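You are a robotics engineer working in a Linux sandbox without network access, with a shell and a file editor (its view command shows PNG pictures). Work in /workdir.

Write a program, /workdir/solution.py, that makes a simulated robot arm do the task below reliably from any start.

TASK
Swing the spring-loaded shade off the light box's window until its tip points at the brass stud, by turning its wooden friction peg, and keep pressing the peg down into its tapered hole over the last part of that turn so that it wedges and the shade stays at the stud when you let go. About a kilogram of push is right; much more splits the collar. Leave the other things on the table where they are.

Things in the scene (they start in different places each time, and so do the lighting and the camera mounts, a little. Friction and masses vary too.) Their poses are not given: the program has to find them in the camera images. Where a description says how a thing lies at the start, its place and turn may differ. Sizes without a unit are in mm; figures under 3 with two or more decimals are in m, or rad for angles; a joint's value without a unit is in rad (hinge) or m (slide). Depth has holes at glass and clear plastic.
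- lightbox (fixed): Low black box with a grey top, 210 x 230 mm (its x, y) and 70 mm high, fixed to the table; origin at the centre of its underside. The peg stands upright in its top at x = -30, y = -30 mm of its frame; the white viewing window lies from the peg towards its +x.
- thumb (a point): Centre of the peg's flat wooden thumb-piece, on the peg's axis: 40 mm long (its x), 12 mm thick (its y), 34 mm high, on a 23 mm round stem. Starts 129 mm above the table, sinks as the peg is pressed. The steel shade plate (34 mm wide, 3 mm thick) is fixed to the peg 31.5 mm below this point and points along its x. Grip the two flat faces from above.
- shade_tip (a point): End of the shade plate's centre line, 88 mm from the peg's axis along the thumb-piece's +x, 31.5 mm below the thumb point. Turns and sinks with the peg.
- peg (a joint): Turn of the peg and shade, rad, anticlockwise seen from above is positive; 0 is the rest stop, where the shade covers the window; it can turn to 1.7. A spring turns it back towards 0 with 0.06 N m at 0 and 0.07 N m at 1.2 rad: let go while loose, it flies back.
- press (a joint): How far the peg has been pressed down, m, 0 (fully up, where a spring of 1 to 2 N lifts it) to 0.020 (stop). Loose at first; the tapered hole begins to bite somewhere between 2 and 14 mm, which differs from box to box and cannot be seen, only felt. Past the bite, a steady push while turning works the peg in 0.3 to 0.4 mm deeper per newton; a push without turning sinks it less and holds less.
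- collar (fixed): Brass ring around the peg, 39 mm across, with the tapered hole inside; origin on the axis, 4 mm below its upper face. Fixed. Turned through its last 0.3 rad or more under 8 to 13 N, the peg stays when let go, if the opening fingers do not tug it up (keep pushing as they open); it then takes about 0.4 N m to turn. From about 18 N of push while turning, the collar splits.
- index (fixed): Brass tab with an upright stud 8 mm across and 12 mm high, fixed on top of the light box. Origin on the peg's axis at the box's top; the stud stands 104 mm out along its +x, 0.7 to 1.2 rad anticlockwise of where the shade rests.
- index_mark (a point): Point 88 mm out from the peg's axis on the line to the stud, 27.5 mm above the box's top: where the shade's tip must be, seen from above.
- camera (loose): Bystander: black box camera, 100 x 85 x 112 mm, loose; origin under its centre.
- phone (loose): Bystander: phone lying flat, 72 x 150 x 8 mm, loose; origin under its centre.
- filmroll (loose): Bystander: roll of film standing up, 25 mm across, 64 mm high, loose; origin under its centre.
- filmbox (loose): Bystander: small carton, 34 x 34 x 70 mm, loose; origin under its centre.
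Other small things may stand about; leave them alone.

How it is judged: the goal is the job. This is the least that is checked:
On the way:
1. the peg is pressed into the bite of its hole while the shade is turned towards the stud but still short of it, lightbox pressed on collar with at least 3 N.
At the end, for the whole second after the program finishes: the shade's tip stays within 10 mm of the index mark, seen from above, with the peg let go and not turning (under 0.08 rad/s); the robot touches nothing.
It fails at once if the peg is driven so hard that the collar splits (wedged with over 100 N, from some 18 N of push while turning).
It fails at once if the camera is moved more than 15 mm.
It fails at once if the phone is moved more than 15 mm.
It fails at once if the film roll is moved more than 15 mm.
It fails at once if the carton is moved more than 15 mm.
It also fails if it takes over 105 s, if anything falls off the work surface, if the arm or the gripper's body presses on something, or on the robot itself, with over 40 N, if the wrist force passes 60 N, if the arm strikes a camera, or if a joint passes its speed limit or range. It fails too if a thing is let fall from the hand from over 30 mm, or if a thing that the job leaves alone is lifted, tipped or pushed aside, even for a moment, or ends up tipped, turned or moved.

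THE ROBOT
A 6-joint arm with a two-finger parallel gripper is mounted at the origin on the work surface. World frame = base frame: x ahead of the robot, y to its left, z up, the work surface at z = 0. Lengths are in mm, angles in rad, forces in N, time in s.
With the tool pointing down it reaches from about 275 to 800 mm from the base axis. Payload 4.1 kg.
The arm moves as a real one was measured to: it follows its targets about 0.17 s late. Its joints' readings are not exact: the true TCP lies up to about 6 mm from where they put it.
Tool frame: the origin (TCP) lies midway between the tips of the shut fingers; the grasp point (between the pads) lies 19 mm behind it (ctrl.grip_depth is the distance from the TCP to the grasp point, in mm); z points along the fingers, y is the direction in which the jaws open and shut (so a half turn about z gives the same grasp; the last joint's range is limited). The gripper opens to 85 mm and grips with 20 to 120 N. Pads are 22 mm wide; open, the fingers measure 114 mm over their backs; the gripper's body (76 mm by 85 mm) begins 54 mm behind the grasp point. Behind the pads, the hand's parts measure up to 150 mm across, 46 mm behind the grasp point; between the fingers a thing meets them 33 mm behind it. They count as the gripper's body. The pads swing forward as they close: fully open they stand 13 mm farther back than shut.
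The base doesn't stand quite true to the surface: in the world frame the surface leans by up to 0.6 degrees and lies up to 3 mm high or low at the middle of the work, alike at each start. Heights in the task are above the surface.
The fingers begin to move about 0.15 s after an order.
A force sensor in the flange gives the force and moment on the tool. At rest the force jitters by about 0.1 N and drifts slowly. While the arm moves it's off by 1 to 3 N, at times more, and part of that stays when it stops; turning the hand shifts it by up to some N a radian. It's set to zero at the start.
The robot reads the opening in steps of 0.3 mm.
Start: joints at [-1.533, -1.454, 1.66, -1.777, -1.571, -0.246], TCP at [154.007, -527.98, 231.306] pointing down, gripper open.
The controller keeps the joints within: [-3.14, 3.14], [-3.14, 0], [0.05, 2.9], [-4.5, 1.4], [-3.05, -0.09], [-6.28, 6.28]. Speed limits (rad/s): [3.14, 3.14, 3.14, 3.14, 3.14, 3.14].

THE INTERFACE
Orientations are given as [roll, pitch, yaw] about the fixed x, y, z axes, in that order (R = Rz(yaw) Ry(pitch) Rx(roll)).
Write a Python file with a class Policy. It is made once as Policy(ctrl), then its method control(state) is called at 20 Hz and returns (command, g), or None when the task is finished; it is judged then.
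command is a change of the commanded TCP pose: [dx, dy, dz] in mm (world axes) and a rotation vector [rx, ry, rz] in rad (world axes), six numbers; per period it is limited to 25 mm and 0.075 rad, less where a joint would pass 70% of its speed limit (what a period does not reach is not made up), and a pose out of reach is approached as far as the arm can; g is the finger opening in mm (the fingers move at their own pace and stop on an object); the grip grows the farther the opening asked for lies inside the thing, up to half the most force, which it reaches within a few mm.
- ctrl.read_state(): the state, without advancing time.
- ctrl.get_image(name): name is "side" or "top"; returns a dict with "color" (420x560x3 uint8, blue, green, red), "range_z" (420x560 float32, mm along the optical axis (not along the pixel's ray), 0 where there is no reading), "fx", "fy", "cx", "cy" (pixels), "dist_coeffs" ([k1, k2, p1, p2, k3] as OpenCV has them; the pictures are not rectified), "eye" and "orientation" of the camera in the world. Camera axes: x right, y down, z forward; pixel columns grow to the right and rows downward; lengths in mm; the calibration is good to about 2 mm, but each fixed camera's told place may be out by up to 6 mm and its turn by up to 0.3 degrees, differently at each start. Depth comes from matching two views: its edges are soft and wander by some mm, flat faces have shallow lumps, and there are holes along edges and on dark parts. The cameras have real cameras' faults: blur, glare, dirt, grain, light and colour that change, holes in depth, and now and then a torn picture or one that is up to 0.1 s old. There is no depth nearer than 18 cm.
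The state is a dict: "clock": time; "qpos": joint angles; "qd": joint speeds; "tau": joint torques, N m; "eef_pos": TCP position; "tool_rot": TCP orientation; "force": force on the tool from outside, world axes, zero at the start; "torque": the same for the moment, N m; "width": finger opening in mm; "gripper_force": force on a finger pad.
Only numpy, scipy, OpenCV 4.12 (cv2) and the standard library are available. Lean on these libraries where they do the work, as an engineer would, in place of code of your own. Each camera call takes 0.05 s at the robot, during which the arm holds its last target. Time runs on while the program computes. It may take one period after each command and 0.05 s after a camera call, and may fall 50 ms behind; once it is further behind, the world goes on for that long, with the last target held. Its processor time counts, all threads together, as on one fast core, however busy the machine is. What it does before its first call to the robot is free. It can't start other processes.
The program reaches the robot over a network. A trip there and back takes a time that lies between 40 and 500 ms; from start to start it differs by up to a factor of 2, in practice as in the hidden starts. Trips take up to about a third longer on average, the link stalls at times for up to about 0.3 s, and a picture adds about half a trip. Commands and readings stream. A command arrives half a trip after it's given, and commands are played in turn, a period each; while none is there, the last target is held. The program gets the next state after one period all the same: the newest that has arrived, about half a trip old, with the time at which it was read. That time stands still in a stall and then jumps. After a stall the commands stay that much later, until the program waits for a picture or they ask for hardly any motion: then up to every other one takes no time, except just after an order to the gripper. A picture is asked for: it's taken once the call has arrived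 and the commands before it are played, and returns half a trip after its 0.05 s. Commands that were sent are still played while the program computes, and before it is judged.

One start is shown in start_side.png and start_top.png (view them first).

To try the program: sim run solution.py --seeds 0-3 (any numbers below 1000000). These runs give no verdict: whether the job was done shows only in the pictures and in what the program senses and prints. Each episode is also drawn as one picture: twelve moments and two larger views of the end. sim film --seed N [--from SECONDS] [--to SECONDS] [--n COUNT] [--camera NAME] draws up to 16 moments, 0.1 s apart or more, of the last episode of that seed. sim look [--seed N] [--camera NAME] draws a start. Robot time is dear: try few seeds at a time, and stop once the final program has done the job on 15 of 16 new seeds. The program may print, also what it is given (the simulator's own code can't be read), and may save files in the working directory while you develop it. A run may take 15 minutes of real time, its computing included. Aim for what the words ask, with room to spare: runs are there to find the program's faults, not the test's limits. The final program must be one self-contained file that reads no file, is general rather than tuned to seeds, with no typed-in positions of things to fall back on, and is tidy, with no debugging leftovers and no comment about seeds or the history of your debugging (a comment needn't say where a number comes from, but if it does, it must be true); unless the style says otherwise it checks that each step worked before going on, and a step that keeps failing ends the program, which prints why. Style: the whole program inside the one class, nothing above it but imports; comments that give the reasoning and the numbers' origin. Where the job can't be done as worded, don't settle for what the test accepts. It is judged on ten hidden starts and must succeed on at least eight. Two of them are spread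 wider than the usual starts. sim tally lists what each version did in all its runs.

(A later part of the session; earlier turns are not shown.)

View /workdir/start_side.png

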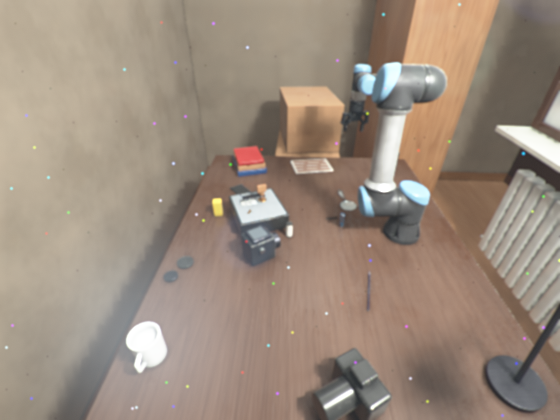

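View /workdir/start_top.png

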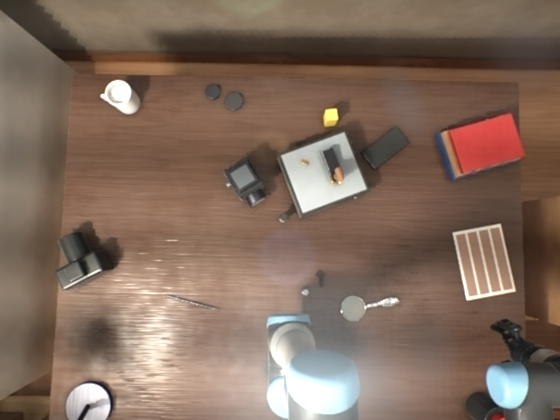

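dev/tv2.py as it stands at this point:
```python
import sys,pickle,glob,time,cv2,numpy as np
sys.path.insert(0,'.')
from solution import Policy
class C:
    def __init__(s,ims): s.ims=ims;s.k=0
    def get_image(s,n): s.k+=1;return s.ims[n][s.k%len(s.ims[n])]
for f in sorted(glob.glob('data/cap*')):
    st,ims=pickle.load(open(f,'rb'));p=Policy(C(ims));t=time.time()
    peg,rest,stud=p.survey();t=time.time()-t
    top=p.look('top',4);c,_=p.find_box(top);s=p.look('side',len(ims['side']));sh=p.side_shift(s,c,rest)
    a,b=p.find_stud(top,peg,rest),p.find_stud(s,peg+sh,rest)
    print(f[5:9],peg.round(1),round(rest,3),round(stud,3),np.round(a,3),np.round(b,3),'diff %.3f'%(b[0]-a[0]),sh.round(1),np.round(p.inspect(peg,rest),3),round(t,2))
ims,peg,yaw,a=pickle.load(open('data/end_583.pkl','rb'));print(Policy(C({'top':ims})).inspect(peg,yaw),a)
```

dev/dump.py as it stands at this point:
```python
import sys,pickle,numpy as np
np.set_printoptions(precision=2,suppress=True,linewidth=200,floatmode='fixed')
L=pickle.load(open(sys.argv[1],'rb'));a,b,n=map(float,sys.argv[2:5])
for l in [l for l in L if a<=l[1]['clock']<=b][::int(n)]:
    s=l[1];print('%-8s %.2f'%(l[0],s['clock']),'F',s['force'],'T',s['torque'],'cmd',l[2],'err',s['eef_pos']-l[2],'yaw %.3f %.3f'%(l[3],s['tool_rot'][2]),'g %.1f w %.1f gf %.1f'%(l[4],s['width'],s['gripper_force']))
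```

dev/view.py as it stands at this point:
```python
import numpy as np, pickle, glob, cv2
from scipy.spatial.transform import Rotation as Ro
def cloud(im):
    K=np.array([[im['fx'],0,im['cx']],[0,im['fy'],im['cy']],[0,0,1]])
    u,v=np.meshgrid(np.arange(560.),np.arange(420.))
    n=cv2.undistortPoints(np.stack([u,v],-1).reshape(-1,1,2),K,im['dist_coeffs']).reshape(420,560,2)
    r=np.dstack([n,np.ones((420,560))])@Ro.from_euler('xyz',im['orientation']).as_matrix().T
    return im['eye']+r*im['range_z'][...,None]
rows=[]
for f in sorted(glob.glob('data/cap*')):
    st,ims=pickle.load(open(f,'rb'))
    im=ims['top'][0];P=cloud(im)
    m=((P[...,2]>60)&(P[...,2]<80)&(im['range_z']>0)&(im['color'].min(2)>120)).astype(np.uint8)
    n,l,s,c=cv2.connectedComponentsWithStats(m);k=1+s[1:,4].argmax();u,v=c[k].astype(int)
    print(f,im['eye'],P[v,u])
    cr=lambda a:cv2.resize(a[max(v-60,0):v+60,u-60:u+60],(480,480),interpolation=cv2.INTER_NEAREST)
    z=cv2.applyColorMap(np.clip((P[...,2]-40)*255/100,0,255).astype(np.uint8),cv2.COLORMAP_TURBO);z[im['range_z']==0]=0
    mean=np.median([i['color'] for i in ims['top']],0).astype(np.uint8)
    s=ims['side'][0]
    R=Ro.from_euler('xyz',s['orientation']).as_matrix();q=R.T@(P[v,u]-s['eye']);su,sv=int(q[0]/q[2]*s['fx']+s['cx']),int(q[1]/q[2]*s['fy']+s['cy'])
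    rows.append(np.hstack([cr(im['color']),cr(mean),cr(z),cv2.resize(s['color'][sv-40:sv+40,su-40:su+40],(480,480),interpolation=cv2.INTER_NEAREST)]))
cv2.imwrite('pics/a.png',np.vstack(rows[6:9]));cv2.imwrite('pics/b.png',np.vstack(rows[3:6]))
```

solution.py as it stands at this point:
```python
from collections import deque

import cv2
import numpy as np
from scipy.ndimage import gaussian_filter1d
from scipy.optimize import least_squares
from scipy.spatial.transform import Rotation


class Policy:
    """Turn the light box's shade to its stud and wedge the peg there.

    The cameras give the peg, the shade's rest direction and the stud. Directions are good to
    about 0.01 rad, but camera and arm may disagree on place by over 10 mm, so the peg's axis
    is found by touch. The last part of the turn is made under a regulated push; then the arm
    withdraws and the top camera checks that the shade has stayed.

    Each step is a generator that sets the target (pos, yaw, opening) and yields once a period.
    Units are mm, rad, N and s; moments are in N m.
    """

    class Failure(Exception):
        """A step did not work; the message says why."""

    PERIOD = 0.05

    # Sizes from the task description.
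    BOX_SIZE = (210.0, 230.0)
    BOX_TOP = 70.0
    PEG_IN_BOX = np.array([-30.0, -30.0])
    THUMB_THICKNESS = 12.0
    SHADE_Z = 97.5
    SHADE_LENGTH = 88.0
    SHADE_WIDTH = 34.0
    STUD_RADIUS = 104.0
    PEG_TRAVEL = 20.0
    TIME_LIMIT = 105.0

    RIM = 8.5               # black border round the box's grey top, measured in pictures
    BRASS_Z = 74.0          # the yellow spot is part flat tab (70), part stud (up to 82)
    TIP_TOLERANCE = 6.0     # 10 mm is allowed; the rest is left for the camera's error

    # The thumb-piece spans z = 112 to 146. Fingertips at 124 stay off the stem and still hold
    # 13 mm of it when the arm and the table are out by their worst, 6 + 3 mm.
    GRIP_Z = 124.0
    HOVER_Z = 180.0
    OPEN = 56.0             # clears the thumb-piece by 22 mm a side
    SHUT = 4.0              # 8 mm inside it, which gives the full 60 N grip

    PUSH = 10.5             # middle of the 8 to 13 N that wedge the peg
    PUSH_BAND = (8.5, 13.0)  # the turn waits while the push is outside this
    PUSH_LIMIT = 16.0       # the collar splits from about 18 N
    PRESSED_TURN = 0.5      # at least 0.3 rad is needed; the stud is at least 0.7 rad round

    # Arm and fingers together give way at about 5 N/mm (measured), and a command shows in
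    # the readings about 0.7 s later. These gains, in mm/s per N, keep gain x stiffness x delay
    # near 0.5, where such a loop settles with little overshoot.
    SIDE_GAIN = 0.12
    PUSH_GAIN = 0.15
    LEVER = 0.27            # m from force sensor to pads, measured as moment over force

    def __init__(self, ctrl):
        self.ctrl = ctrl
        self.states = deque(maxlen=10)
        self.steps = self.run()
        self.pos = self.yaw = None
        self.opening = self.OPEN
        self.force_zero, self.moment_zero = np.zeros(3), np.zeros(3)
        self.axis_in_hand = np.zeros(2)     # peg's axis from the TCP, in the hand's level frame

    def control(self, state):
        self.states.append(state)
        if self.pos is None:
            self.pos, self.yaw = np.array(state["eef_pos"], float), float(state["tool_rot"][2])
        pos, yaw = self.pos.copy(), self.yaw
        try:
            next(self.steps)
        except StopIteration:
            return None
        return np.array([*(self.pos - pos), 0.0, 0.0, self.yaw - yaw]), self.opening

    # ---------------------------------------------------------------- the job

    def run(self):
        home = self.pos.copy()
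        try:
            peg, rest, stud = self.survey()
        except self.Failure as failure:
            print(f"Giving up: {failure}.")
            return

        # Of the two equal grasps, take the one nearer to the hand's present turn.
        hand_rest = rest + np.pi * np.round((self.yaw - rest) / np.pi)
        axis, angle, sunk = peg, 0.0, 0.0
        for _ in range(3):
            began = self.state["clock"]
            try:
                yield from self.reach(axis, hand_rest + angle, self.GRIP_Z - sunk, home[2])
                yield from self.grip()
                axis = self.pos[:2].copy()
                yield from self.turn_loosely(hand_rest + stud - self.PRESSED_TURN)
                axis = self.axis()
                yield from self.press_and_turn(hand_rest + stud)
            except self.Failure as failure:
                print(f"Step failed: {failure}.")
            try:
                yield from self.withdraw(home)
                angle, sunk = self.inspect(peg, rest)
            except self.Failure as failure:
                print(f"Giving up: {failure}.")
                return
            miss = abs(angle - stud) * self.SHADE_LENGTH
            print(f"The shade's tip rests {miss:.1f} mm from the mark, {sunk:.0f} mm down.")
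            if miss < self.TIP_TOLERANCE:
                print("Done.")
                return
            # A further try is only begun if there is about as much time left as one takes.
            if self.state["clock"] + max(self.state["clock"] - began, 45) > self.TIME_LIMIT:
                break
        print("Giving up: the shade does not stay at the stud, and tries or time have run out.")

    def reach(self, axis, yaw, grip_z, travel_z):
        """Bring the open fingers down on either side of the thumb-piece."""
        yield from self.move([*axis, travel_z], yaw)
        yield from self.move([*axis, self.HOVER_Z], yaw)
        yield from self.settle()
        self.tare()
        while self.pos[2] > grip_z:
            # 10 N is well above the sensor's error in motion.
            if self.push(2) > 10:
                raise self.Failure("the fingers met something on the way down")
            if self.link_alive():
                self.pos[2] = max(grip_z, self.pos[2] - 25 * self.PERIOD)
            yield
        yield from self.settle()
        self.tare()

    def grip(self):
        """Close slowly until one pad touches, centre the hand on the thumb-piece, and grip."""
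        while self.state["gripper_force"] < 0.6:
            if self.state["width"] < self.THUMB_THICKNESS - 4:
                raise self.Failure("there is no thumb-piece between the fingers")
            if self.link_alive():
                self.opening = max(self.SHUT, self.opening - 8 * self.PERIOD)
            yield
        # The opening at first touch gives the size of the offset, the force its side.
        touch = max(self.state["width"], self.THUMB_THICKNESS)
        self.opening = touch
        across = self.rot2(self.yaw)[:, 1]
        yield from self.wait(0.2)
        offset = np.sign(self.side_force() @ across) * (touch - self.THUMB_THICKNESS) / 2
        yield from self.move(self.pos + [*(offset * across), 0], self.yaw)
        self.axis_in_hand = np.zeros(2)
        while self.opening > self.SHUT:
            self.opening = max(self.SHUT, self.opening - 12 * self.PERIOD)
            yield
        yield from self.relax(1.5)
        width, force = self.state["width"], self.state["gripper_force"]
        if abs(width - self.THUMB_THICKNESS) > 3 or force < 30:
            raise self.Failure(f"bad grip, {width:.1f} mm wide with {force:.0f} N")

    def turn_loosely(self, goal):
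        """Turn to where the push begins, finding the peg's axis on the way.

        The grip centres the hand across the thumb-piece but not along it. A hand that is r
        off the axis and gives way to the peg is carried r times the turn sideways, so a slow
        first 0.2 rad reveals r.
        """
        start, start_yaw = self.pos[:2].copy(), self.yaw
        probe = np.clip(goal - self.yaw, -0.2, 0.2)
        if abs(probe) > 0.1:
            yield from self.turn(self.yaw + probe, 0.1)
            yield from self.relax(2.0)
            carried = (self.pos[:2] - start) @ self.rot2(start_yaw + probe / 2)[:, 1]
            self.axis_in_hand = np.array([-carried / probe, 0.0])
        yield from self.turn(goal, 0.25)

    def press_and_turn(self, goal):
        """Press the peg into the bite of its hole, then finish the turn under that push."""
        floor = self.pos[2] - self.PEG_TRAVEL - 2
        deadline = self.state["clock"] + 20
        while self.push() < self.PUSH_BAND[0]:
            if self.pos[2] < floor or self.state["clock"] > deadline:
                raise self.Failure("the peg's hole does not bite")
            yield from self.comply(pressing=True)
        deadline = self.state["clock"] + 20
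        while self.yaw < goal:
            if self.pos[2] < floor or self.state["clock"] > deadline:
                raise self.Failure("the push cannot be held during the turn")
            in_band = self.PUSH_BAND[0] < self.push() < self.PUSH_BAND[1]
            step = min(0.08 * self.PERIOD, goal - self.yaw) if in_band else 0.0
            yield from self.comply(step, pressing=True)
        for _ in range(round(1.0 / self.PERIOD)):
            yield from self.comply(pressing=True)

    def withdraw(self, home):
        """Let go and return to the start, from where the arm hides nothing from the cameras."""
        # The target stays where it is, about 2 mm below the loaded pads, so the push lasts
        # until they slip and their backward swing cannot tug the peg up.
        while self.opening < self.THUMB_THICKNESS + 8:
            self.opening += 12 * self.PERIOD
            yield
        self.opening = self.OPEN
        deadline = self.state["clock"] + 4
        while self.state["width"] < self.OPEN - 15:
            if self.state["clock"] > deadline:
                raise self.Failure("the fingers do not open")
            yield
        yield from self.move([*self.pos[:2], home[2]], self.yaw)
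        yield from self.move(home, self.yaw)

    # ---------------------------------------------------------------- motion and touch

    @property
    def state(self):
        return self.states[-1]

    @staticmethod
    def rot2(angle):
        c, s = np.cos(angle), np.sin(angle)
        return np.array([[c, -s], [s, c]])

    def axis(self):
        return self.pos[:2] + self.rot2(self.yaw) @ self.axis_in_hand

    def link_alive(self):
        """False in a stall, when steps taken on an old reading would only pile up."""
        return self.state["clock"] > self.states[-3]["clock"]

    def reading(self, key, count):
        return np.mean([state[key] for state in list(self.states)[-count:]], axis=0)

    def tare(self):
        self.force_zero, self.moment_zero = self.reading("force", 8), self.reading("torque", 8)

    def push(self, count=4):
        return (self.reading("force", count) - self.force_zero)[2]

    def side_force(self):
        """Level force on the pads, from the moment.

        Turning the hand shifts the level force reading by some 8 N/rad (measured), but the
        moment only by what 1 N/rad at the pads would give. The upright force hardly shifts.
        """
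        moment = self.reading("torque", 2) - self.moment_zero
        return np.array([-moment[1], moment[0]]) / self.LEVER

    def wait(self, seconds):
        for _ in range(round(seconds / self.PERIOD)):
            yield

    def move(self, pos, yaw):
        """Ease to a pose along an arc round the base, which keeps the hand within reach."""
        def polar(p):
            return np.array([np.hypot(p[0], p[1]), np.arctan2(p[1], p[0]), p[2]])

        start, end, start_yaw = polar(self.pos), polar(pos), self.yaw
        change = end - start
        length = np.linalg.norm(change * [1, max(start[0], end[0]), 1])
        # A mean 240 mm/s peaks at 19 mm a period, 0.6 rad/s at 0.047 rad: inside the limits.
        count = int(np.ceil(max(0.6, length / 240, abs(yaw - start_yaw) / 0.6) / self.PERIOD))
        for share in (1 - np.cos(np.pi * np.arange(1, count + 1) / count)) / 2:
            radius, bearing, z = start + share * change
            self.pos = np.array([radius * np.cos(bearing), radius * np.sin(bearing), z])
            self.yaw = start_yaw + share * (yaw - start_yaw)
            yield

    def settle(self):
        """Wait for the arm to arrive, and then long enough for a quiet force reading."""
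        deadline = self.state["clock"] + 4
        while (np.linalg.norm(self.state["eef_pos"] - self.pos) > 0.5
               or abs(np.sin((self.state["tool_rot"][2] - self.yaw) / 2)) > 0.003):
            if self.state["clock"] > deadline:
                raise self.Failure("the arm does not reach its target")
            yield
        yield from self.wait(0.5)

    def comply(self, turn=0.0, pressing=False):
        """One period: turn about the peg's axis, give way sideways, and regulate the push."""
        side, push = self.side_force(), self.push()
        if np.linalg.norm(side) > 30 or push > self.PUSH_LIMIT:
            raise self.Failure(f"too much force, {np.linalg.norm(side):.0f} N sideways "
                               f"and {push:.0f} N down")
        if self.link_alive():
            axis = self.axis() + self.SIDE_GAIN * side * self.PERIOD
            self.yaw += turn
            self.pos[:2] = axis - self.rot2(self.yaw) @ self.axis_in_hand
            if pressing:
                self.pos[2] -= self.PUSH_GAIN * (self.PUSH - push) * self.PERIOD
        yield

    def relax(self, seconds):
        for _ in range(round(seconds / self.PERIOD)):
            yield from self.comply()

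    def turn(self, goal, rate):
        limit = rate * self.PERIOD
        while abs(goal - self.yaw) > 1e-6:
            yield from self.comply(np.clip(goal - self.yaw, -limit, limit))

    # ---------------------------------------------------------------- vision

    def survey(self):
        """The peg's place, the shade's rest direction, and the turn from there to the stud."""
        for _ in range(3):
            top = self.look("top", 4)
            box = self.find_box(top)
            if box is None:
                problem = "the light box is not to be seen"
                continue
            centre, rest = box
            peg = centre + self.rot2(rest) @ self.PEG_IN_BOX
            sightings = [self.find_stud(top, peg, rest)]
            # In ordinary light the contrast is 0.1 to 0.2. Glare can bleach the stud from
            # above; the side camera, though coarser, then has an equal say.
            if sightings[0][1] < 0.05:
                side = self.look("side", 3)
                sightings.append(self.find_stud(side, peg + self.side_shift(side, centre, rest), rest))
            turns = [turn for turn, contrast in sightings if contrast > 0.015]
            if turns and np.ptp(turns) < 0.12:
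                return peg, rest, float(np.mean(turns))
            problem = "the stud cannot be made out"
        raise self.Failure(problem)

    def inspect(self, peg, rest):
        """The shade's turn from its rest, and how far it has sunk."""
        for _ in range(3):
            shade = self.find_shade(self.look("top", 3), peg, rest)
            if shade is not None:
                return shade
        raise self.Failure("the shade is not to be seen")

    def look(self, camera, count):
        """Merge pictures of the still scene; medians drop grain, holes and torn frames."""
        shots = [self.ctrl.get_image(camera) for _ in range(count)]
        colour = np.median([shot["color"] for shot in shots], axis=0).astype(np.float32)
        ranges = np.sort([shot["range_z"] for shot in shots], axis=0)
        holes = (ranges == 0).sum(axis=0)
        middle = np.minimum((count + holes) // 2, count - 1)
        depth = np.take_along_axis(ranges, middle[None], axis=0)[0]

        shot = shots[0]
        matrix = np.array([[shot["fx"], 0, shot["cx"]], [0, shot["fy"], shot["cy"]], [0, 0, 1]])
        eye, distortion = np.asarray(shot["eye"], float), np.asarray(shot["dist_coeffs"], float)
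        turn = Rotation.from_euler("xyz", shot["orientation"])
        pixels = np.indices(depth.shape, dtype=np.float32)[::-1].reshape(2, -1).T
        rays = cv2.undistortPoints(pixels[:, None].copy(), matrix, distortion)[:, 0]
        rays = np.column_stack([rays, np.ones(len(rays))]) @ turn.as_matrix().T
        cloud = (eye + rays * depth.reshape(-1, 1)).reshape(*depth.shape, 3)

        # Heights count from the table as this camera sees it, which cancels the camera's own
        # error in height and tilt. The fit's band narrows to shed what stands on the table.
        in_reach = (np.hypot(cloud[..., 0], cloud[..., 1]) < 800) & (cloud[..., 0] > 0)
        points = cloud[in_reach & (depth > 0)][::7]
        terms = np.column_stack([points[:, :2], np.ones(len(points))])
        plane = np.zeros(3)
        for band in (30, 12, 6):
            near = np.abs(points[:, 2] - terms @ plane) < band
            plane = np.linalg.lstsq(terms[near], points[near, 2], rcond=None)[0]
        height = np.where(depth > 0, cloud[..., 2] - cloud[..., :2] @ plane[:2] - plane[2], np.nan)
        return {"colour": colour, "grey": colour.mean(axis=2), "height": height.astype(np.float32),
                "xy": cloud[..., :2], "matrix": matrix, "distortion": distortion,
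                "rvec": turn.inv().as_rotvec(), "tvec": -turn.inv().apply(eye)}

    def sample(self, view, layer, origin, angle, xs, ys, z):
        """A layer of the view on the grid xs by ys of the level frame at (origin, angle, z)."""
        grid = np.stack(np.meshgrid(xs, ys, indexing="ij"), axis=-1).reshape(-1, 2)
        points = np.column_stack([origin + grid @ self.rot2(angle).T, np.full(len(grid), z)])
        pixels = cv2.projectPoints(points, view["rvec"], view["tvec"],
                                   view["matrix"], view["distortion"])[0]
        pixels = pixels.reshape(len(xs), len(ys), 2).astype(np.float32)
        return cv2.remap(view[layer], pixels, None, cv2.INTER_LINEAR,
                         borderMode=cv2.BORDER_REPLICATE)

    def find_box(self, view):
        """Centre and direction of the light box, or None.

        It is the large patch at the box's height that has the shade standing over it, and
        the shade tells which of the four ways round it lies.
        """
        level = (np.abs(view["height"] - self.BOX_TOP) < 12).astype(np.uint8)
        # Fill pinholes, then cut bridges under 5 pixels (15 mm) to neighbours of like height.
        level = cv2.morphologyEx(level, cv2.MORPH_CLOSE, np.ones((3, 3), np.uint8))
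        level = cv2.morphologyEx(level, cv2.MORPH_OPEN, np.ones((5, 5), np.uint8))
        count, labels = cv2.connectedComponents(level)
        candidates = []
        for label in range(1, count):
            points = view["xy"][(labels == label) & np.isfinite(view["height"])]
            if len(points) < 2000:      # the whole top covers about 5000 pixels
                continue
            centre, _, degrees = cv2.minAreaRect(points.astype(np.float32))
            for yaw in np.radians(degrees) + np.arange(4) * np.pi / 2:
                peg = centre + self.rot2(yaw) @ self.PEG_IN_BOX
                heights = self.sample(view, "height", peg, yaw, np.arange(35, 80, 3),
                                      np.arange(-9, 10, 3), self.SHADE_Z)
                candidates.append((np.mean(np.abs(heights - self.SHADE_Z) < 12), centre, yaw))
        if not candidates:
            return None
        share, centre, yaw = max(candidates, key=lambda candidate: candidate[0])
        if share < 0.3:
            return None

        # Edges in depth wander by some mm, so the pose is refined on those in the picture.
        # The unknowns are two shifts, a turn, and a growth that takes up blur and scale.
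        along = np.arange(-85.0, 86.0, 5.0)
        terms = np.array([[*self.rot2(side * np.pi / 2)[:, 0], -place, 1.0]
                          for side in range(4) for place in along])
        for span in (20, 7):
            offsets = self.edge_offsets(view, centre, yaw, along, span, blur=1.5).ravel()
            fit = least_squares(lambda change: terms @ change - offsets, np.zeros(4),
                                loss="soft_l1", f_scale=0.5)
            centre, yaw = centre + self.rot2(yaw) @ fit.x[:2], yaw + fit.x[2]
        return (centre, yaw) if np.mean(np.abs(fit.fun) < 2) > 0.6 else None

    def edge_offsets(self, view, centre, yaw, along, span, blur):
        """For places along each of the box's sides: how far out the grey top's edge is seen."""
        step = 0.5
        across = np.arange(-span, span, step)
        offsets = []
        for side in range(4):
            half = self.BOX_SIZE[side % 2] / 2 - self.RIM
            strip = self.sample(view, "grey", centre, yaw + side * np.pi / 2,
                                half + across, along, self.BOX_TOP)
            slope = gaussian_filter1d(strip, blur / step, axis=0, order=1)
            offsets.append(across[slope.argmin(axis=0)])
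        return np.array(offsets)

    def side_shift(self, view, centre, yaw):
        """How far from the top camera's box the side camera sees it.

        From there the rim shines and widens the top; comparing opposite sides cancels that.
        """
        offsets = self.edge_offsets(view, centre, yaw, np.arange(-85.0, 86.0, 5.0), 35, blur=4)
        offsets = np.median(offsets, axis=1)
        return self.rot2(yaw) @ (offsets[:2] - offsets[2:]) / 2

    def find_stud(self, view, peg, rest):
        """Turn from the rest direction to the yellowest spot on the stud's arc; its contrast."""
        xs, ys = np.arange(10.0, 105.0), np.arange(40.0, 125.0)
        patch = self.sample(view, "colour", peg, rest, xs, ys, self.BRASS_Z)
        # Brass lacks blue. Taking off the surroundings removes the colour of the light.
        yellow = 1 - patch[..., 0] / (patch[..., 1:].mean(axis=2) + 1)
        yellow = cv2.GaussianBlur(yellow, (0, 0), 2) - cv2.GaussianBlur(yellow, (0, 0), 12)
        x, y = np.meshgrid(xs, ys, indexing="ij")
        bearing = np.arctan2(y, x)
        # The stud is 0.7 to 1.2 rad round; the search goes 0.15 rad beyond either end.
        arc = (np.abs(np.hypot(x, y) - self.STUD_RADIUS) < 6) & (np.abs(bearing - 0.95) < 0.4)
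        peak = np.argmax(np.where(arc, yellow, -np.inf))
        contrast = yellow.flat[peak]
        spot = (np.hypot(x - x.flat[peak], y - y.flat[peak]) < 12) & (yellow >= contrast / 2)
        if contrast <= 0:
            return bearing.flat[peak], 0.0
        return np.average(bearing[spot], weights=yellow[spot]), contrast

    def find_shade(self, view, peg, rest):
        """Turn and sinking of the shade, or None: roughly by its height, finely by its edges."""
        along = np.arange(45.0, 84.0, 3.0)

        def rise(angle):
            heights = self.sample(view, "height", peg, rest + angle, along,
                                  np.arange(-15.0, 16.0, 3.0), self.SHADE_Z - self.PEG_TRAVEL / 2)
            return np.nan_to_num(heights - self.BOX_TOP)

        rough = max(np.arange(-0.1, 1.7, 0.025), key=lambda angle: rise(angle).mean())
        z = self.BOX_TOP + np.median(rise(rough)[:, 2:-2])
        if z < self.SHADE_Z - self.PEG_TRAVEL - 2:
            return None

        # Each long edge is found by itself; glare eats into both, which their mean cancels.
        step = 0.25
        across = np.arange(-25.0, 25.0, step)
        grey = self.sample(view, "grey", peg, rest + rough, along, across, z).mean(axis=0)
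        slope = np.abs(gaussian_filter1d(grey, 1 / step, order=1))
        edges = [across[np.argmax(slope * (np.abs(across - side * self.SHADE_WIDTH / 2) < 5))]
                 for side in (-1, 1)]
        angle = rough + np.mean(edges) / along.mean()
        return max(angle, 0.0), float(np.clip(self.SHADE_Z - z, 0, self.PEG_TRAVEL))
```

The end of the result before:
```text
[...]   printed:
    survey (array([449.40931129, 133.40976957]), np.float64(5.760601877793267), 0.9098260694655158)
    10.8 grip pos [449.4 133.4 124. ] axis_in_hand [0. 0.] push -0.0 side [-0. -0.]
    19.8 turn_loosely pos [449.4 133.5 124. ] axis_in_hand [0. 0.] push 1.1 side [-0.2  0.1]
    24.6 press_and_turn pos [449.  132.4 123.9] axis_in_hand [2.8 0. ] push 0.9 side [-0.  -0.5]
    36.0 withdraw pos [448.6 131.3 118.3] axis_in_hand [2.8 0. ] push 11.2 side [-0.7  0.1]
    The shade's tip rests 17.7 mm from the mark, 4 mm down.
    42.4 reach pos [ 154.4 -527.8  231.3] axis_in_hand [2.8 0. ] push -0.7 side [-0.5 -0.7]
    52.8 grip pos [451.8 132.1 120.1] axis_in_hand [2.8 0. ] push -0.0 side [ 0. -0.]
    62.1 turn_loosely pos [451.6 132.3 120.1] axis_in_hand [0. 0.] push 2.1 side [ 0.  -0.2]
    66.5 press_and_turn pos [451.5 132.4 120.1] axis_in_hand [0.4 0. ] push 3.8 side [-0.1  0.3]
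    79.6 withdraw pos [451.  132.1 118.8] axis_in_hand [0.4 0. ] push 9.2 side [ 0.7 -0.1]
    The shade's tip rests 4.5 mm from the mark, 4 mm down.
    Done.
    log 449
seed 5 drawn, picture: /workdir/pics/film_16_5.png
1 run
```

```bash
cd /workdir; cat > dev/est.py <<'E'
import sys,pickle,glob,cv2,numpy as np
sys.path.insert(0,'.')
from solution import Policy
from scipy.ndimage import gaussian_filter1d
p=Policy(None);out=[]
for f in sorted(glob.glob('data/views_*')):
    try:(peg,rest,a),V=pickle.load(open(f,'rb'))
    except Exception: continue
    for v,ref in ((V[0][1],0),(V[-1][1],a)):
        ang,sunk=p.find_shade(v,peg,rest);z=97.5-sunk
        al=np.arange(35,84.,2);ac=np.arange(-35,35.1,.25)
        h=np.nanmean(p.sample(v,'height',peg,rest+ref,al,ac,z),0);g=p.sample(v,'grey',peg,rest+ref,al,ac,z).mean(0)
        base=np.median(h[np.abs(ac)>26]);top=np.median(h[np.abs(ac)<10]);w=np.clip((h-base)/(top-base)*2-.5,0,1)
        print(f[11:14],'ref %.2f colour %+.1f depth %+.1f sunk %.1f / %.1f'%(ref,(ang-ref)*88,np.average(ac,weights=w)/al.mean()*88,sunk,27.5-(top-base)))
        if ref:
            im=np.full((300,360,3),255,np.uint8);X=lambda y:180-5*y
            for y in(-17,17):cv2.line(im,(X(y),0),(X(y),300),(200,200,200))
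            cv2.polylines(im,[np.c_[X(ac),290-g].astype(np.int32)],False,(0,0,0));cv2.polylines(im,[np.c_[X(ac),280-(h-base)*8].astype(np.int32)],False,(0,0,255));cv2.putText(im,f[11:14],(2,15),0,.5,(0,0,0));out.append(im)
cv2.imwrite('pics/b.png',np.hstack(out[:6]))
E
python3 dev/est.py; sim film --seed 18 --from 55 --n 1 --camera top;  sim film --seed 5 --from 88 --n 1 --camera top; ls -t pics | head -3
```

View /workdir/pics/b.png

```text
415 ref 0.00 colour +0.1 depth +0.7 sunk 0.0 / -1.0
415 ref 0.92 colour -0.5 depth -1.5 sunk 10.6 / 11.3
449 ref 0.00 colour +0.0 depth -1.2 sunk 0.0 / 0.4
449 ref 0.91 colour -4.5 depth -2.0 sunk 3.8 / 4.8
531 ref 0.00 colour +0.0 depth +1.4 sunk 0.0 / -1.2
531 ref 1.13 colour -5.9 depth -2.8 sunk 15.8 / 16.5
548 ref 0.00 colour +1.0 depth +0.8 sunk 0.0 / -1.0
548 ref 0.92 colour -0.1 depth -0.5 sunk 4.1 / 5.1
576 ref 0.00 colour +0.0 depth -1.8 sunk 0.0 / -2.4
576 ref 0.87 colour -4.5 depth -2.0 sunk 7.6 / 9.0
picture: /workdir/pics/part_0_18.png
picture: /workdir/pics/part_1_5.png
part_1_5.png
part_0_18.png
b.png
```

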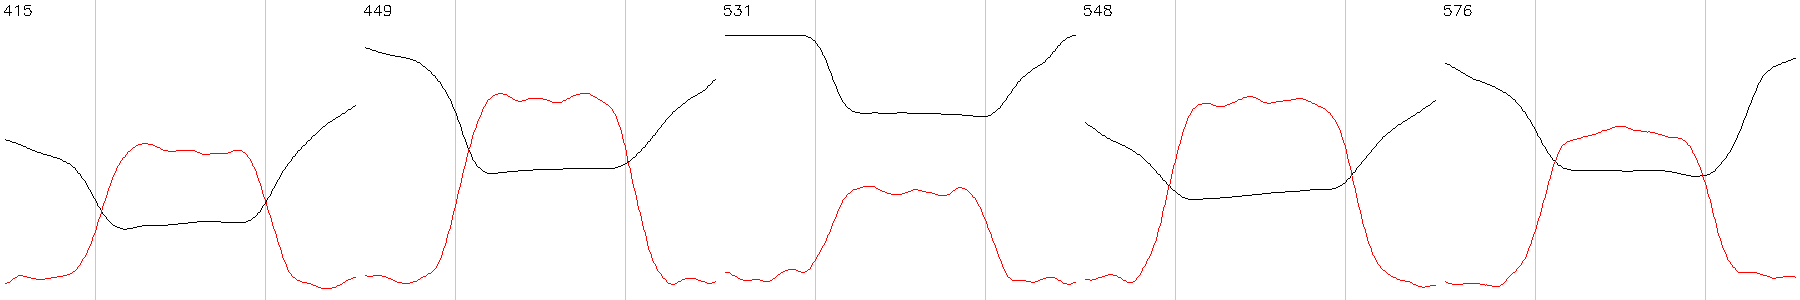

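```bash
cd /workdir; python3 - <<'E'
s=open('solution.py').read()
a=s.index("    def find_shade(")
s=s[:a]+'''    def find_shade(self, view, peg, rest):
        """Turn and sinking of the shade, or None.

        This goes by height alone: in the picture the shade's shadow drags one edge outward.
        """
        along, across = np.arange(35.0, 84.0, 2.0), np.arange(-35.0, 35.5, 1.0)
        on_shade = np.abs(across) < self.SHADE_WIDTH / 2 - 5
        beside = np.abs(across) > self.SHADE_WIDTH / 2 + 9

        def profile(angle, sunk):
            """Mean rise above the box's top, across a shade supposed to lie at this angle."""
            heights = self.sample(view, "height", peg, rest + angle, along, across,
                                  self.SHADE_Z - sunk)
            heights = np.ma.masked_invalid(heights).mean(axis=0).filled(self.BOX_TOP)
            return heights - np.median(heights[beside])

        sunk = self.PEG_TRAVEL / 2
        angle = max(np.arange(0, 1.7, 0.05), key=lambda guess: profile(guess, sunk)[on_shade].mean())
        for _ in range(3):
            rise = profile(angle, sunk)
            top = np.median(rise[on_shade])
            if top < 5:     # even at its stop the shade stands 7.5 mm up
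                return None
            sunk = float(np.clip(self.SHADE_Z - self.BOX_TOP - top, 0, self.PEG_TRAVEL))
            # Rises under a quarter of the shade's are noise; those over three quarters are shade.
            angle += np.average(across, weights=np.clip(2 * rise / top - 0.5, 0, 1)) / along.mean()
        return max(angle, 0.0), sunk
'''
old=s[s.index("        # Fill pinholes, then cut"):s.index("            centre, _, degrees")]
s=s.replace(old,'''        level = cv2.morphologyEx(level, cv2.MORPH_CLOSE, np.ones((3, 3), np.uint8))
        # A disc of 17 pixels (50 mm) does not fit into a carton or film roll touching the box.
        disc = cv2.getStructuringElement(cv2.MORPH_ELLIPSE, (17, 17))
        candidates = []
        for outline in cv2.findContours(level, cv2.RETR_LIST, cv2.CHAIN_APPROX_SIMPLE)[0]:
            if cv2.contourArea(outline) < 2500:     # the box's top covers about 5000 pixels
                continue
            patch = cv2.fillPoly(np.zeros_like(level), [outline], 1)
            patch = cv2.morphologyEx(patch, cv2.MORPH_OPEN, disc)
            points = view["xy"][(patch > 0) & (np.abs(view["height"] - self.BOX_TOP) < 12)]
            if len(points) < 2000:
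                continue
''')
s=s.replace('''    PRESSED_TURN = 0.5      # at least 0.3 rad is needed; the stud is at least 0.7 rad round
''','''    PRESSED_TURN = 0.5      # at least 0.3 rad is needed; the stud is at least 0.7 rad round
    LAG = 0.02              # the shade comes to rest this far short of the hand (measured)
''')
s=s.replace('''        axis, angle, sunk = peg, 0.0, 0.0
''','''        goal = hand_rest + stud + self.LAG
        axis, angle, sunk = peg, 0.0, 0.0
''').replace("turn_loosely(hand_rest + stud - self","turn_loosely(goal - self").replace("press_and_turn(hand_rest + stud)","press_and_turn(goal)")
s=s.replace('''                sightings.append(self.find_stud(side, peg + self.side_shift(side, centre, rest), rest))
''','''                shift = self.side_shift(side, centre, rest)
                sightings.append(self.find_stud(side, peg + shift, rest))
''')
s=s.replace('''        contrast = yellow.flat[peak]
        spot = (np.hypot(x - x.flat[peak], y - y.flat[peak]) < 12) & (yellow >= contrast / 2)
        if contrast <= 0:
            return bearing.flat[peak], 0.0
''','''        contrast = yellow.flat[peak]
        if contrast <= 0:
            return bearing.flat[peak], 0.0
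        spot = (np.hypot(x - x.flat[peak], y - y.flat[peak]) < 12) & (yellow >= contrast / 2)
''')
open('solution.py','w').write(s)
E
python3 dev/ends.py 576 415 548 531 449; python3 dev/tv2.py; python3 dev/dump.py data/run_449.pkl 56 82 10
```

```text
576 stud 0.87 miss -2.3 push last .3: 9.0 9.8 10.8 after release -0.8 min -0.8 max side 8.0 offset [  5.2 -11.4]
415 stud 0.92 miss -1.7 push last .3: 8.9 9.8 10.6 after release -0.3 min -0.5 max side 9.2 offset [-2.2  0.8]
548 stud 0.92 miss -0.7 push last .3: 8.0 9.7 11.4 after release -0.4 min -0.6 max side 12.0 offset [0.3 3.1]
531 stud 1.13 miss -2.9 push last .3: 8.7 10.0 11.5 after release 0.7 min 0.5 max side 10.0 offset [-0.3 -4.8]
449 stud 0.91 miss -1.9 push last .3: 7.1 10.0 12.9 after release 0.8 min 0.5 max side 4.8 offset [ 1.6 -1.3]
cap0 [576.6 159. ] 0.448 0.868 [0.868 0.14 ] [0.875 0.254] diff 0.007 [ 4.4 -7.3] [0. 0.] 0.16
cap1 [ 548.4 -111.6] 5.908 0.916 [0.916 0.155] [0.912 0.175] diff -0.004 [-1.4 -0.2] [0.008 0.   ] 0.15
cap2 [583.6 -32.7] 5.837 1.131 [1.131 0.165] [1.119 0.229] diff -0.013 [-8.1  8. ] [0.009 0.646] 0.13
cap3 [ 415.5 -151. ] 6.032 0.922 [0.922 0.201] [0.934 0.221] diff 0.012 [ 3.2 12.6] [0.008 0.   ] 0.17
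cap4 [501.5 -16. ] 6.005 0.914 [0.914 0.158] [0.928 0.2  ] diff 0.014 [5.6 8.6] [0. 0.] 0.13
cap5 [449.4 133.4] 5.761 0.91 [0.91  0.096] [0.903 0.111] diff -0.007 [1.2 2.5] [0.    0.361] 0.13
cap6 [592.6 -62.5] 5.384 1.022 [1.019 0.059] [0.971 0.186] diff -0.048 [8.9 3.2] [0. 0.] 0.17
cap7 [531.6   3. ] 6.152 1.126 [1.092 0.029] [1.163 0.131] diff 0.071 [0.2 9.3] [0.012 0.   ] 0.3
cap8 [ 472.2 -240. ] 6.156 0.861 [0.861 0.143] [0.898 0.128] diff 0.037 [1.1 2.9] [0.    0.083] 0.17
(np.float64(1.1264401336650685), 13.282604980468761) 1.134221079668801
grip     56.01 F [-2.17 -4.61  0.43] T [-0.27  0.13  0.21] cmd [451.79 132.08 120.15] err [-0.00  0.01 -0.01] yaw 0.186 0.186 g 30.8 w 36.2 gf 0.0
grip     56.50 F [-2.22 -4.89  0.27] T [-0.27  0.13  0.20] cmd [451.79 132.08 120.15] err [-0.00  0.01 -0.01] yaw 0.186 0.186 g 26.8 w 32.4 gf 0.0
grip     56.99 F [-2.02 -4.93  0.65] T [-0.28  0.13  0.19] cmd [451.79 132.08 120.15] err [-0.00  0.01 -0.01] yaw 0.186 0.186 g 22.8 w 28.4 gf 0.0
grip     57.52 F [-2.09 -4.80  0.35] T [-0.27  0.13  0.21] cmd [451.79 132.08 120.15] err [-0.00  0.01 -0.01] yaw 0.186 0.186 g 18.8 w 24.0 gf 0.0
grip     58.00 F [-2.04 -4.75  0.33] T [-0.27  0.13  0.20] cmd [451.79 132.08 120.15] err [-0.00  0.01 -0.01] yaw 0.186 0.186 g 14.8 w 20.3 gf 0.0
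grip     58.52 F [-1.98 -4.85  0.39] T [-0.27  0.12  0.20] cmd [451.79 132.08 120.15] err [-0.00  0.01 -0.01] yaw 0.186 0.186 g 10.8 w 16.2 gf 0.0
grip     58.99 F [-1.34 -3.83  0.22] T [ 0.01 -0.03  0.21] cmd [451.79 132.08 120.15] err [0.00 0.09 0.00] yaw 0.186 0.186 g 12.5 w 12.5 gf 0.8
grip     59.50 F [-2.26 -3.63  3.32] T [0.01 0.26 0.19] cmd [451.77 132.22 120.15] err [ 0.12 -0.04  0.16] yaw 0.186 0.186 g 12.5 w 10.9 gf 58.5
grip     59.97 F [-2.27 -4.08  0.64] T [-0.23  0.14  0.17] cmd [451.75 132.31 120.15] err [ 0.04 -0.20 -0.01] yaw 0.186 0.186 g 9.5 w 12.5 gf 0.0
grip     60.50 F [-2.98 -4.08  2.13] T [-0.33  0.31  0.21] cmd [451.75 132.31 120.15] err [ 0.04 -0.03  0.06] yaw 0.186 0.186 g 4.0 w 11.2 gf 31.8
grip     60.98 F [-3.28 -4.31  3.13] T [-0.36  0.45  0.19] cmd [451.68 132.29 120.15] err [ 0.13 -0.01  0.13] yaw 0.186 0.186 g 4.0 w 10.9 gf 58.5
grip     61.50 F [-2.85 -4.43  2.81] T [-0.34  0.30  0.20] cmd [451.62 132.28 120.15] err [ 0.16 -0.01  0.13] yaw 0.186 0.186 g 4.0 w 10.9 gf 58.5
grip     62.02 F [-1.99 -4.28  2.39] T [-0.32  0.12  0.19] cmd [451.60 132.26 120.15] err [ 0.15 -0.02  0.13] yaw 0.186 0.186 g 4.0 w 10.9 gf 58.4
turn_loosely 62.50 F [-1.63 -4.22  2.35] T [-0.34  0.08  0.26] cmd [451.60 132.25 120.15] err [ 0.12 -0.02  0.13] yaw 0.136 0.181 g 4.0 w 10.9 gf 58.4
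turn_loosely 62.99 F [-1.60 -4.26  2.17] T [-0.32  0.10  0.19] cmd [451.61 132.24 120.15] err [ 0.13 -0.00  0.15] yaw 0.086 0.137 g 4.0 w 10.9 gf 58.5
turn_loosely 63.52 F [-2.12 -3.60  3.40] T [-0.21  0.20  0.21] cmd [451.60 132.24 120.15] err [ 0.15 -0.01  0.17] yaw 0.036 0.089 g 4.0 w 10.9 gf 58.5
turn_loosely 63.95 F [-1.63 -3.37  3.06] T [-0.21  0.14  0.19] cmd [451.59 132.25 120.15] err [ 0.16 -0.01  0.18] yaw -0.014 0.046 g 4.0 w 10.9 gf 58.6
turn_loosely 64.47 F [-2.20 -3.47  4.08] T [-0.19  0.20  0.15] cmd [451.57 132.26 120.15] err [ 0.17 -0.01  0.20] yaw -0.014 -0.006 g 4.0 w 10.9 gf 58.6
turn_loosely 65.00 F [-2.24 -3.01  3.99] T [-0.13  0.17  0.18] cmd [451.56 132.29 120.15] err [ 0.18 -0.03  0.20] yaw -0.014 -0.014 g 4.0 w 10.9 gf 58.6
turn_loosely 65.51 F [-1.60 -2.75  3.81] T [-0.15  0.15  0.17] cmd [451.55 132.32 120.15] err [ 0.17 -0.02  0.20] yaw -0.014 -0.014 g 4.0 w 10.9 gf 58.6
turn_loosely 65.97 F [-2.07 -2.94  3.81] T [-0.16  0.15  0.17] cmd [451.54 132.35 120.15] err [ 0.18 -0.03  0.20] yaw -0.014 -0.014 g 4.0 w 10.9 gf 58.6
press_and_turn 66.52 F [-2.15 -3.26  3.84] T [-0.21  0.16  0.20] cmd [451.54 132.41 120.05] err [ 0.18 -0.08  0.31] yaw -0.113 -0.024 g 4.0 w 10.9 gf 58.6
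press_and_turn 67.01 F [-2.39 -3.62  5.55] T [-0.32  0.35  0.16] cmd [451.52 132.41 119.52] err [ 0.23 -0.05  0.81] yaw -0.113 -0.110 g 4.0 w 10.9 gf 58.8
press_and_turn 67.52 F [-5.68 -4.00 12.95] T [-0.37  1.27  0.10] cmd [451.36 132.38 119.37] err [ 0.51 -0.01  0.82] yaw -0.093 -0.113 g 4.0 w 10.9 gf 60.0
press_and_turn 67.98 F [-5.20 -4.00 14.02] T [-0.33  1.15 -0.01] cmd [451.10 132.36 119.65] err [ 0.75 -0.02  0.50] yaw -0.089 -0.097 g 4.0 w 10.9 gf 60.2
press_and_turn 68.51 F [-1.17 -4.07  7.15] T [-0.28 -0.04 -0.01] cmd [450.99 132.34 119.72] err [ 0.62 -0.03  0.50] yaw -0.057 -0.089 g 4.0 w 10.9 gf 59.2
press_and_turn 68.91 F [-0.09 -4.06  6.63] T [-0.26 -0.41 -0.04] cmd [451.08 132.33 119.42] err [ 0.45 -0.06  0.81] yaw -0.057 -0.066 g 4.0 w 10.9 gf 58.9
press_and_turn 69.47 F [-2.10 -3.67  9.95] T [-0.34  0.24  0.02] cmd [451.13 132.32 119.20] err [ 0.51 -0.05  0.96] yaw -0.045 -0.057 g 4.0 w 10.9 gf 59.6
press_and_turn 69.96 F [-3.64 -4.78 13.79] T [-0.38  0.76 -0.02] cmd [451.02 132.29 119.33] err [ 0.72 -0.01  0.77] yaw -0.021 -0.050 g 4.0 w 10.9 gf 60.2
press_and_turn 70.53 F [-1.53 -3.50 10.59] T [-0.22  0.15 -0.04] cmd [450.93 132.28 119.51] err [ 0.70 -0.03  0.57] yaw -0.005 -0.021 g 4.0 w 10.9 gf 59.7
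press_and_turn 71.00 F [ 0.10 -3.36  7.01] T [-0.24 -0.33 -0.01] cmd [450.99 132.28 119.38] err [ 0.53 -0.05  0.73] yaw 0.015 -0.007 g 4.0 w 10.9 gf 59.2
press_and_turn 71.49 F [-1.07 -3.92  8.42] T [-0.30 -0.04 -0.03] cmd [451.08 132.28 119.10] err [ 0.51 -0.04  0.96] yaw 0.015 0.015 g 4.0 w 10.9 gf 59.3
press_and_turn 72.01 F [-3.14 -3.88 13.20] T [-0.32  0.63 -0.03] cmd [451.03 132.26 119.09] err [ 0.68 -0.01  0.90] yaw 0.051 0.015 g 4.0 w 10.9 gf 60.0
press_and_turn 72.49 F [-2.42 -4.17 13.21] T [-0.29  0.45 -0.08] cmd [450.92 132.25 119.31] err [ 0.75 -0.02  0.63] yaw 0.051 0.046 g 4.0 w 10.9 gf 60.0
press_and_turn 73.02 F [-0.39 -4.09  8.55] T [-0.23 -0.19 -0.05] cmd [450.93 132.24 119.34] err [ 0.63 -0.02  0.65] yaw 0.087 0.051 g 4.0 w 10.9 gf 59.5
press_and_turn 73.52 F [ 0.22 -4.36  7.88] T [-0.27 -0.30 -0.02] cmd [451.03 132.24 119.12] err [ 0.51 -0.04  0.86] yaw 0.091 0.083 g 4.0 w 10.9 gf 59.3
press_and_turn 73.99 F [-2.09 -3.64 11.54] T [-0.27  0.33  0.01] cmd [451.05 132.23 119.03] err [ 0.59 -0.02  0.89] yaw 0.115 0.091 g 4.0 w 10.9 gf 59.7
press_and_turn 74.49 F [-3.01 -3.65 12.17] T [-0.27  0.50  0.02] cmd [450.98 132.22 119.15] err [ 0.70 -0.01  0.71] yaw 0.155 0.113 g 4.0 w 10.9 gf 59.9
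press_and_turn 74.94 F [-1.22 -3.99  9.99] T [-0.26  0.07 -0.01] cmd [450.95 132.20 119.20] err [ 0.66 -0.01  0.65] yaw 0.191 0.146 g 4.0 w 10.9 gf 59.6
press_and_turn 75.47 F [-0.50 -3.06  7.47] T [-0.19 -0.22 -0.10] cmd [451.01 132.21 119.04] err [ 0.55 -0.03  0.81] yaw 0.207 0.185 g 4.0 w 10.9 gf 59.4
press_and_turn 76.01 F [-1.70 -3.71 10.72] T [-0.27  0.19 -0.00] cmd [451.05 132.21 118.89] err [ 0.58 -0.02  0.92] yaw 0.227 0.207 g 4.0 w 10.9 gf 59.7
press_and_turn 76.52 F [-2.96 -3.70 12.57] T [-0.27  0.49  0.01] cmd [450.99 132.19 118.99] err [ 0.70 -0.00  0.77] yaw 0.267 0.226 g 4.0 w 10.9 gf 60.0
press_and_turn 77.02 F [-0.38 -3.86  9.26] T [-0.27 -0.02  0.10] cmd [450.95 132.17 119.07] err [0.66 0.00 0.66] yaw 0.307 0.266 g 4.0 w 10.9 gf 59.6
press_and_turn 77.52 F [-0.07 -4.07  6.94] T [-0.25 -0.26  0.04] cmd [451.02 132.16 118.90] err [ 0.54 -0.00  0.82] yaw 0.319 0.306 g 4.0 w 10.9 gf 59.3
press_and_turn 77.98 F [-1.19 -3.20 10.60] T [-0.21  0.17 -0.09] cmd [451.06 132.17 118.77] err [ 0.57 -0.01  0.91] yaw 0.343 0.319 g 4.0 w 10.9 gf 59.6
press_and_turn 78.47 F [-3.05 -3.89 13.19] T [-0.29  0.51 -0.00] cmd [451.00 132.15 118.89] err [0.69 0.00 0.74] yaw 0.383 0.340 g 4.0 w 10.9 gf 60.0
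press_and_turn 79.02 F [-1.08 -4.65  9.55] T [-0.34  0.03  0.08] cmd [450.96 132.14 118.95] err [0.64 0.01 0.68] yaw 0.387 0.382 g 4.0 w 10.9 gf 59.5
press_and_turn 79.52 F [-0.49 -4.82  9.27] T [-0.30 -0.10  0.02] cmd [451.02 132.13 118.82] err [ 0.56 -0.00  0.80] yaw 0.387 0.387 g 4.0 w 10.9 gf 59.4
withdraw 79.97 F [-1.62 -4.41 11.30] T [-0.28  0.20  0.05] cmd [451.02 132.13 118.81] err [0.61 0.00 0.79] yaw 0.387 0.387 g 9.4 w 10.9 gf 59.6
withdraw 80.52 F [-1.77 -4.38 11.76] T [-0.27  0.27  0.05] cmd [451.02 132.13 118.81] err [0.62 0.00 0.79] yaw 0.387 0.387 g 15.4 w 10.9 gf 59.6
withdraw 80.99 F [-1.65 -4.96  0.73] T [-0.25  0.11  0.20] cmd [451.02 132.13 118.81] err [-0.01  0.01 -0.01] yaw 0.387 0.387 g 56.0 w 14.7 gf 0.0
withdraw 81.52 F [-1.72 -4.73  0.78] T [-0.25  0.13  0.21] cmd [451.02 132.13 118.81] err [-0.00  0.01 -0.01] yaw 0.387 0.387 g 56.0 w 27.5 gf 0.0
withdraw 81.94 F [-1.39 -4.79  0.97] T [-0.25  0.12  0.22] cmd [451.02 132.13 214.83] err [  0.00   0.01 -96.03] yaw 0.387 0.387 g 56.0 w 55.8 gf 0.0
```

```bash
cd /workdir; cat > dev/loop.py <<'E'
import numpy as np
def sim(g,K0,n0,K,d,ramp=0):
    z=[0.]*40;F=[0.]*4;a=0;out=[]
    for k in range(300):
        a+=(z[-int(d/.05)]-a)*.45
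        F.append(K*(a-ramp*k*.05)+(0 if ramp else -6));f=np.mean(F[-4:])
        z.append(z[-1]+g*.05*(-f-K0*(z[-1]-z[-1-n0])));out.append(F[-1])
    o=np.array(out);return o[-1] if ramp else (o.max(),np.abs(o[100:]).max())
for g,K0,n0 in((.15,0,1),(.08,0,1),(.2,10,12),(.3,10,12),(.3,8,14),(.4,12,12),(.25,10,10)):
    print(g,K0,n0,'ramp %.1f'%sim(g,K0,n0,8,.5,.15),' | '.join('K%d d%.2f %.1f %.1f'%(K,d,*sim(g,K0,n0,K,d)) for K,d in((5,.45),(16,.3),(16,.45),(16,.7),(20,.7),(20,.9))))
E
python3 dev/loop.py
```

```text
0.15 0 1 ramp -1.0 K5 d0.45 0.0 0.0 | K16 d0.30 2.0 0.0 | K16 d0.45 4.8 2.1 | K16 d0.70 30.8 34.4 | K20 d0.70 380.2 597.3 | K20 d0.90 1715.7 3798.5
0.08 0 1 ramp -1.9 K5 d0.45 -0.0 0.6 | K16 d0.30 0.1 0.0 | K16 d0.45 1.3 0.1 | K16 d0.70 2.8 0.5 | K20 d0.70 4.2 1.8 | K20 d0.90 7.6 7.6
0.2 10 12 ramp -1.6 K5 d0.45 -0.0 0.5 | K16 d0.30 0.0 0.0 | K16 d0.45 0.8 0.0 | K16 d0.70 2.6 0.2 | K20 d0.70 4.3 1.1 | K20 d0.90 8.8 9.2
0.3 10 12 ramp -1.4 K5 d0.45 -0.0 0.3 | K16 d0.30 0.8 0.2 | K16 d0.45 1.6 0.0 | K16 d0.70 3.6 0.5 | K20 d0.70 5.6 2.7 | K20 d0.90 54.9 54.9
0.3 8 14 ramp -1.3 K5 d0.45 -0.0 0.2 | K16 d0.30 1.7 1.1 | K16 d0.45 2.6 0.1 | K16 d0.70 4.1 0.8 | K20 d0.70 6.3 4.6 | K20 d0.90 112.7 112.7
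0.4 12 12 ramp -1.5 K5 d0.45 -0.0 0.3 | K16 d0.30 3.8 3.9 | K16 d0.45 1.1 0.0 | K16 d0.70 3.1 0.2 | K20 d0.70 4.9 1.2 | K20 d0.90 38.6 38.6
0.25 10 10 ramp -1.4 K5 d0.45 -0.0 0.2 | K16 d0.30 0.1 0.0 | K16 d0.45 1.8 0.0 | K16 d0.70 4.1 0.9 | K20 d0.70 6.1 4.1 | K20 d0.90 111.8 111.8
```

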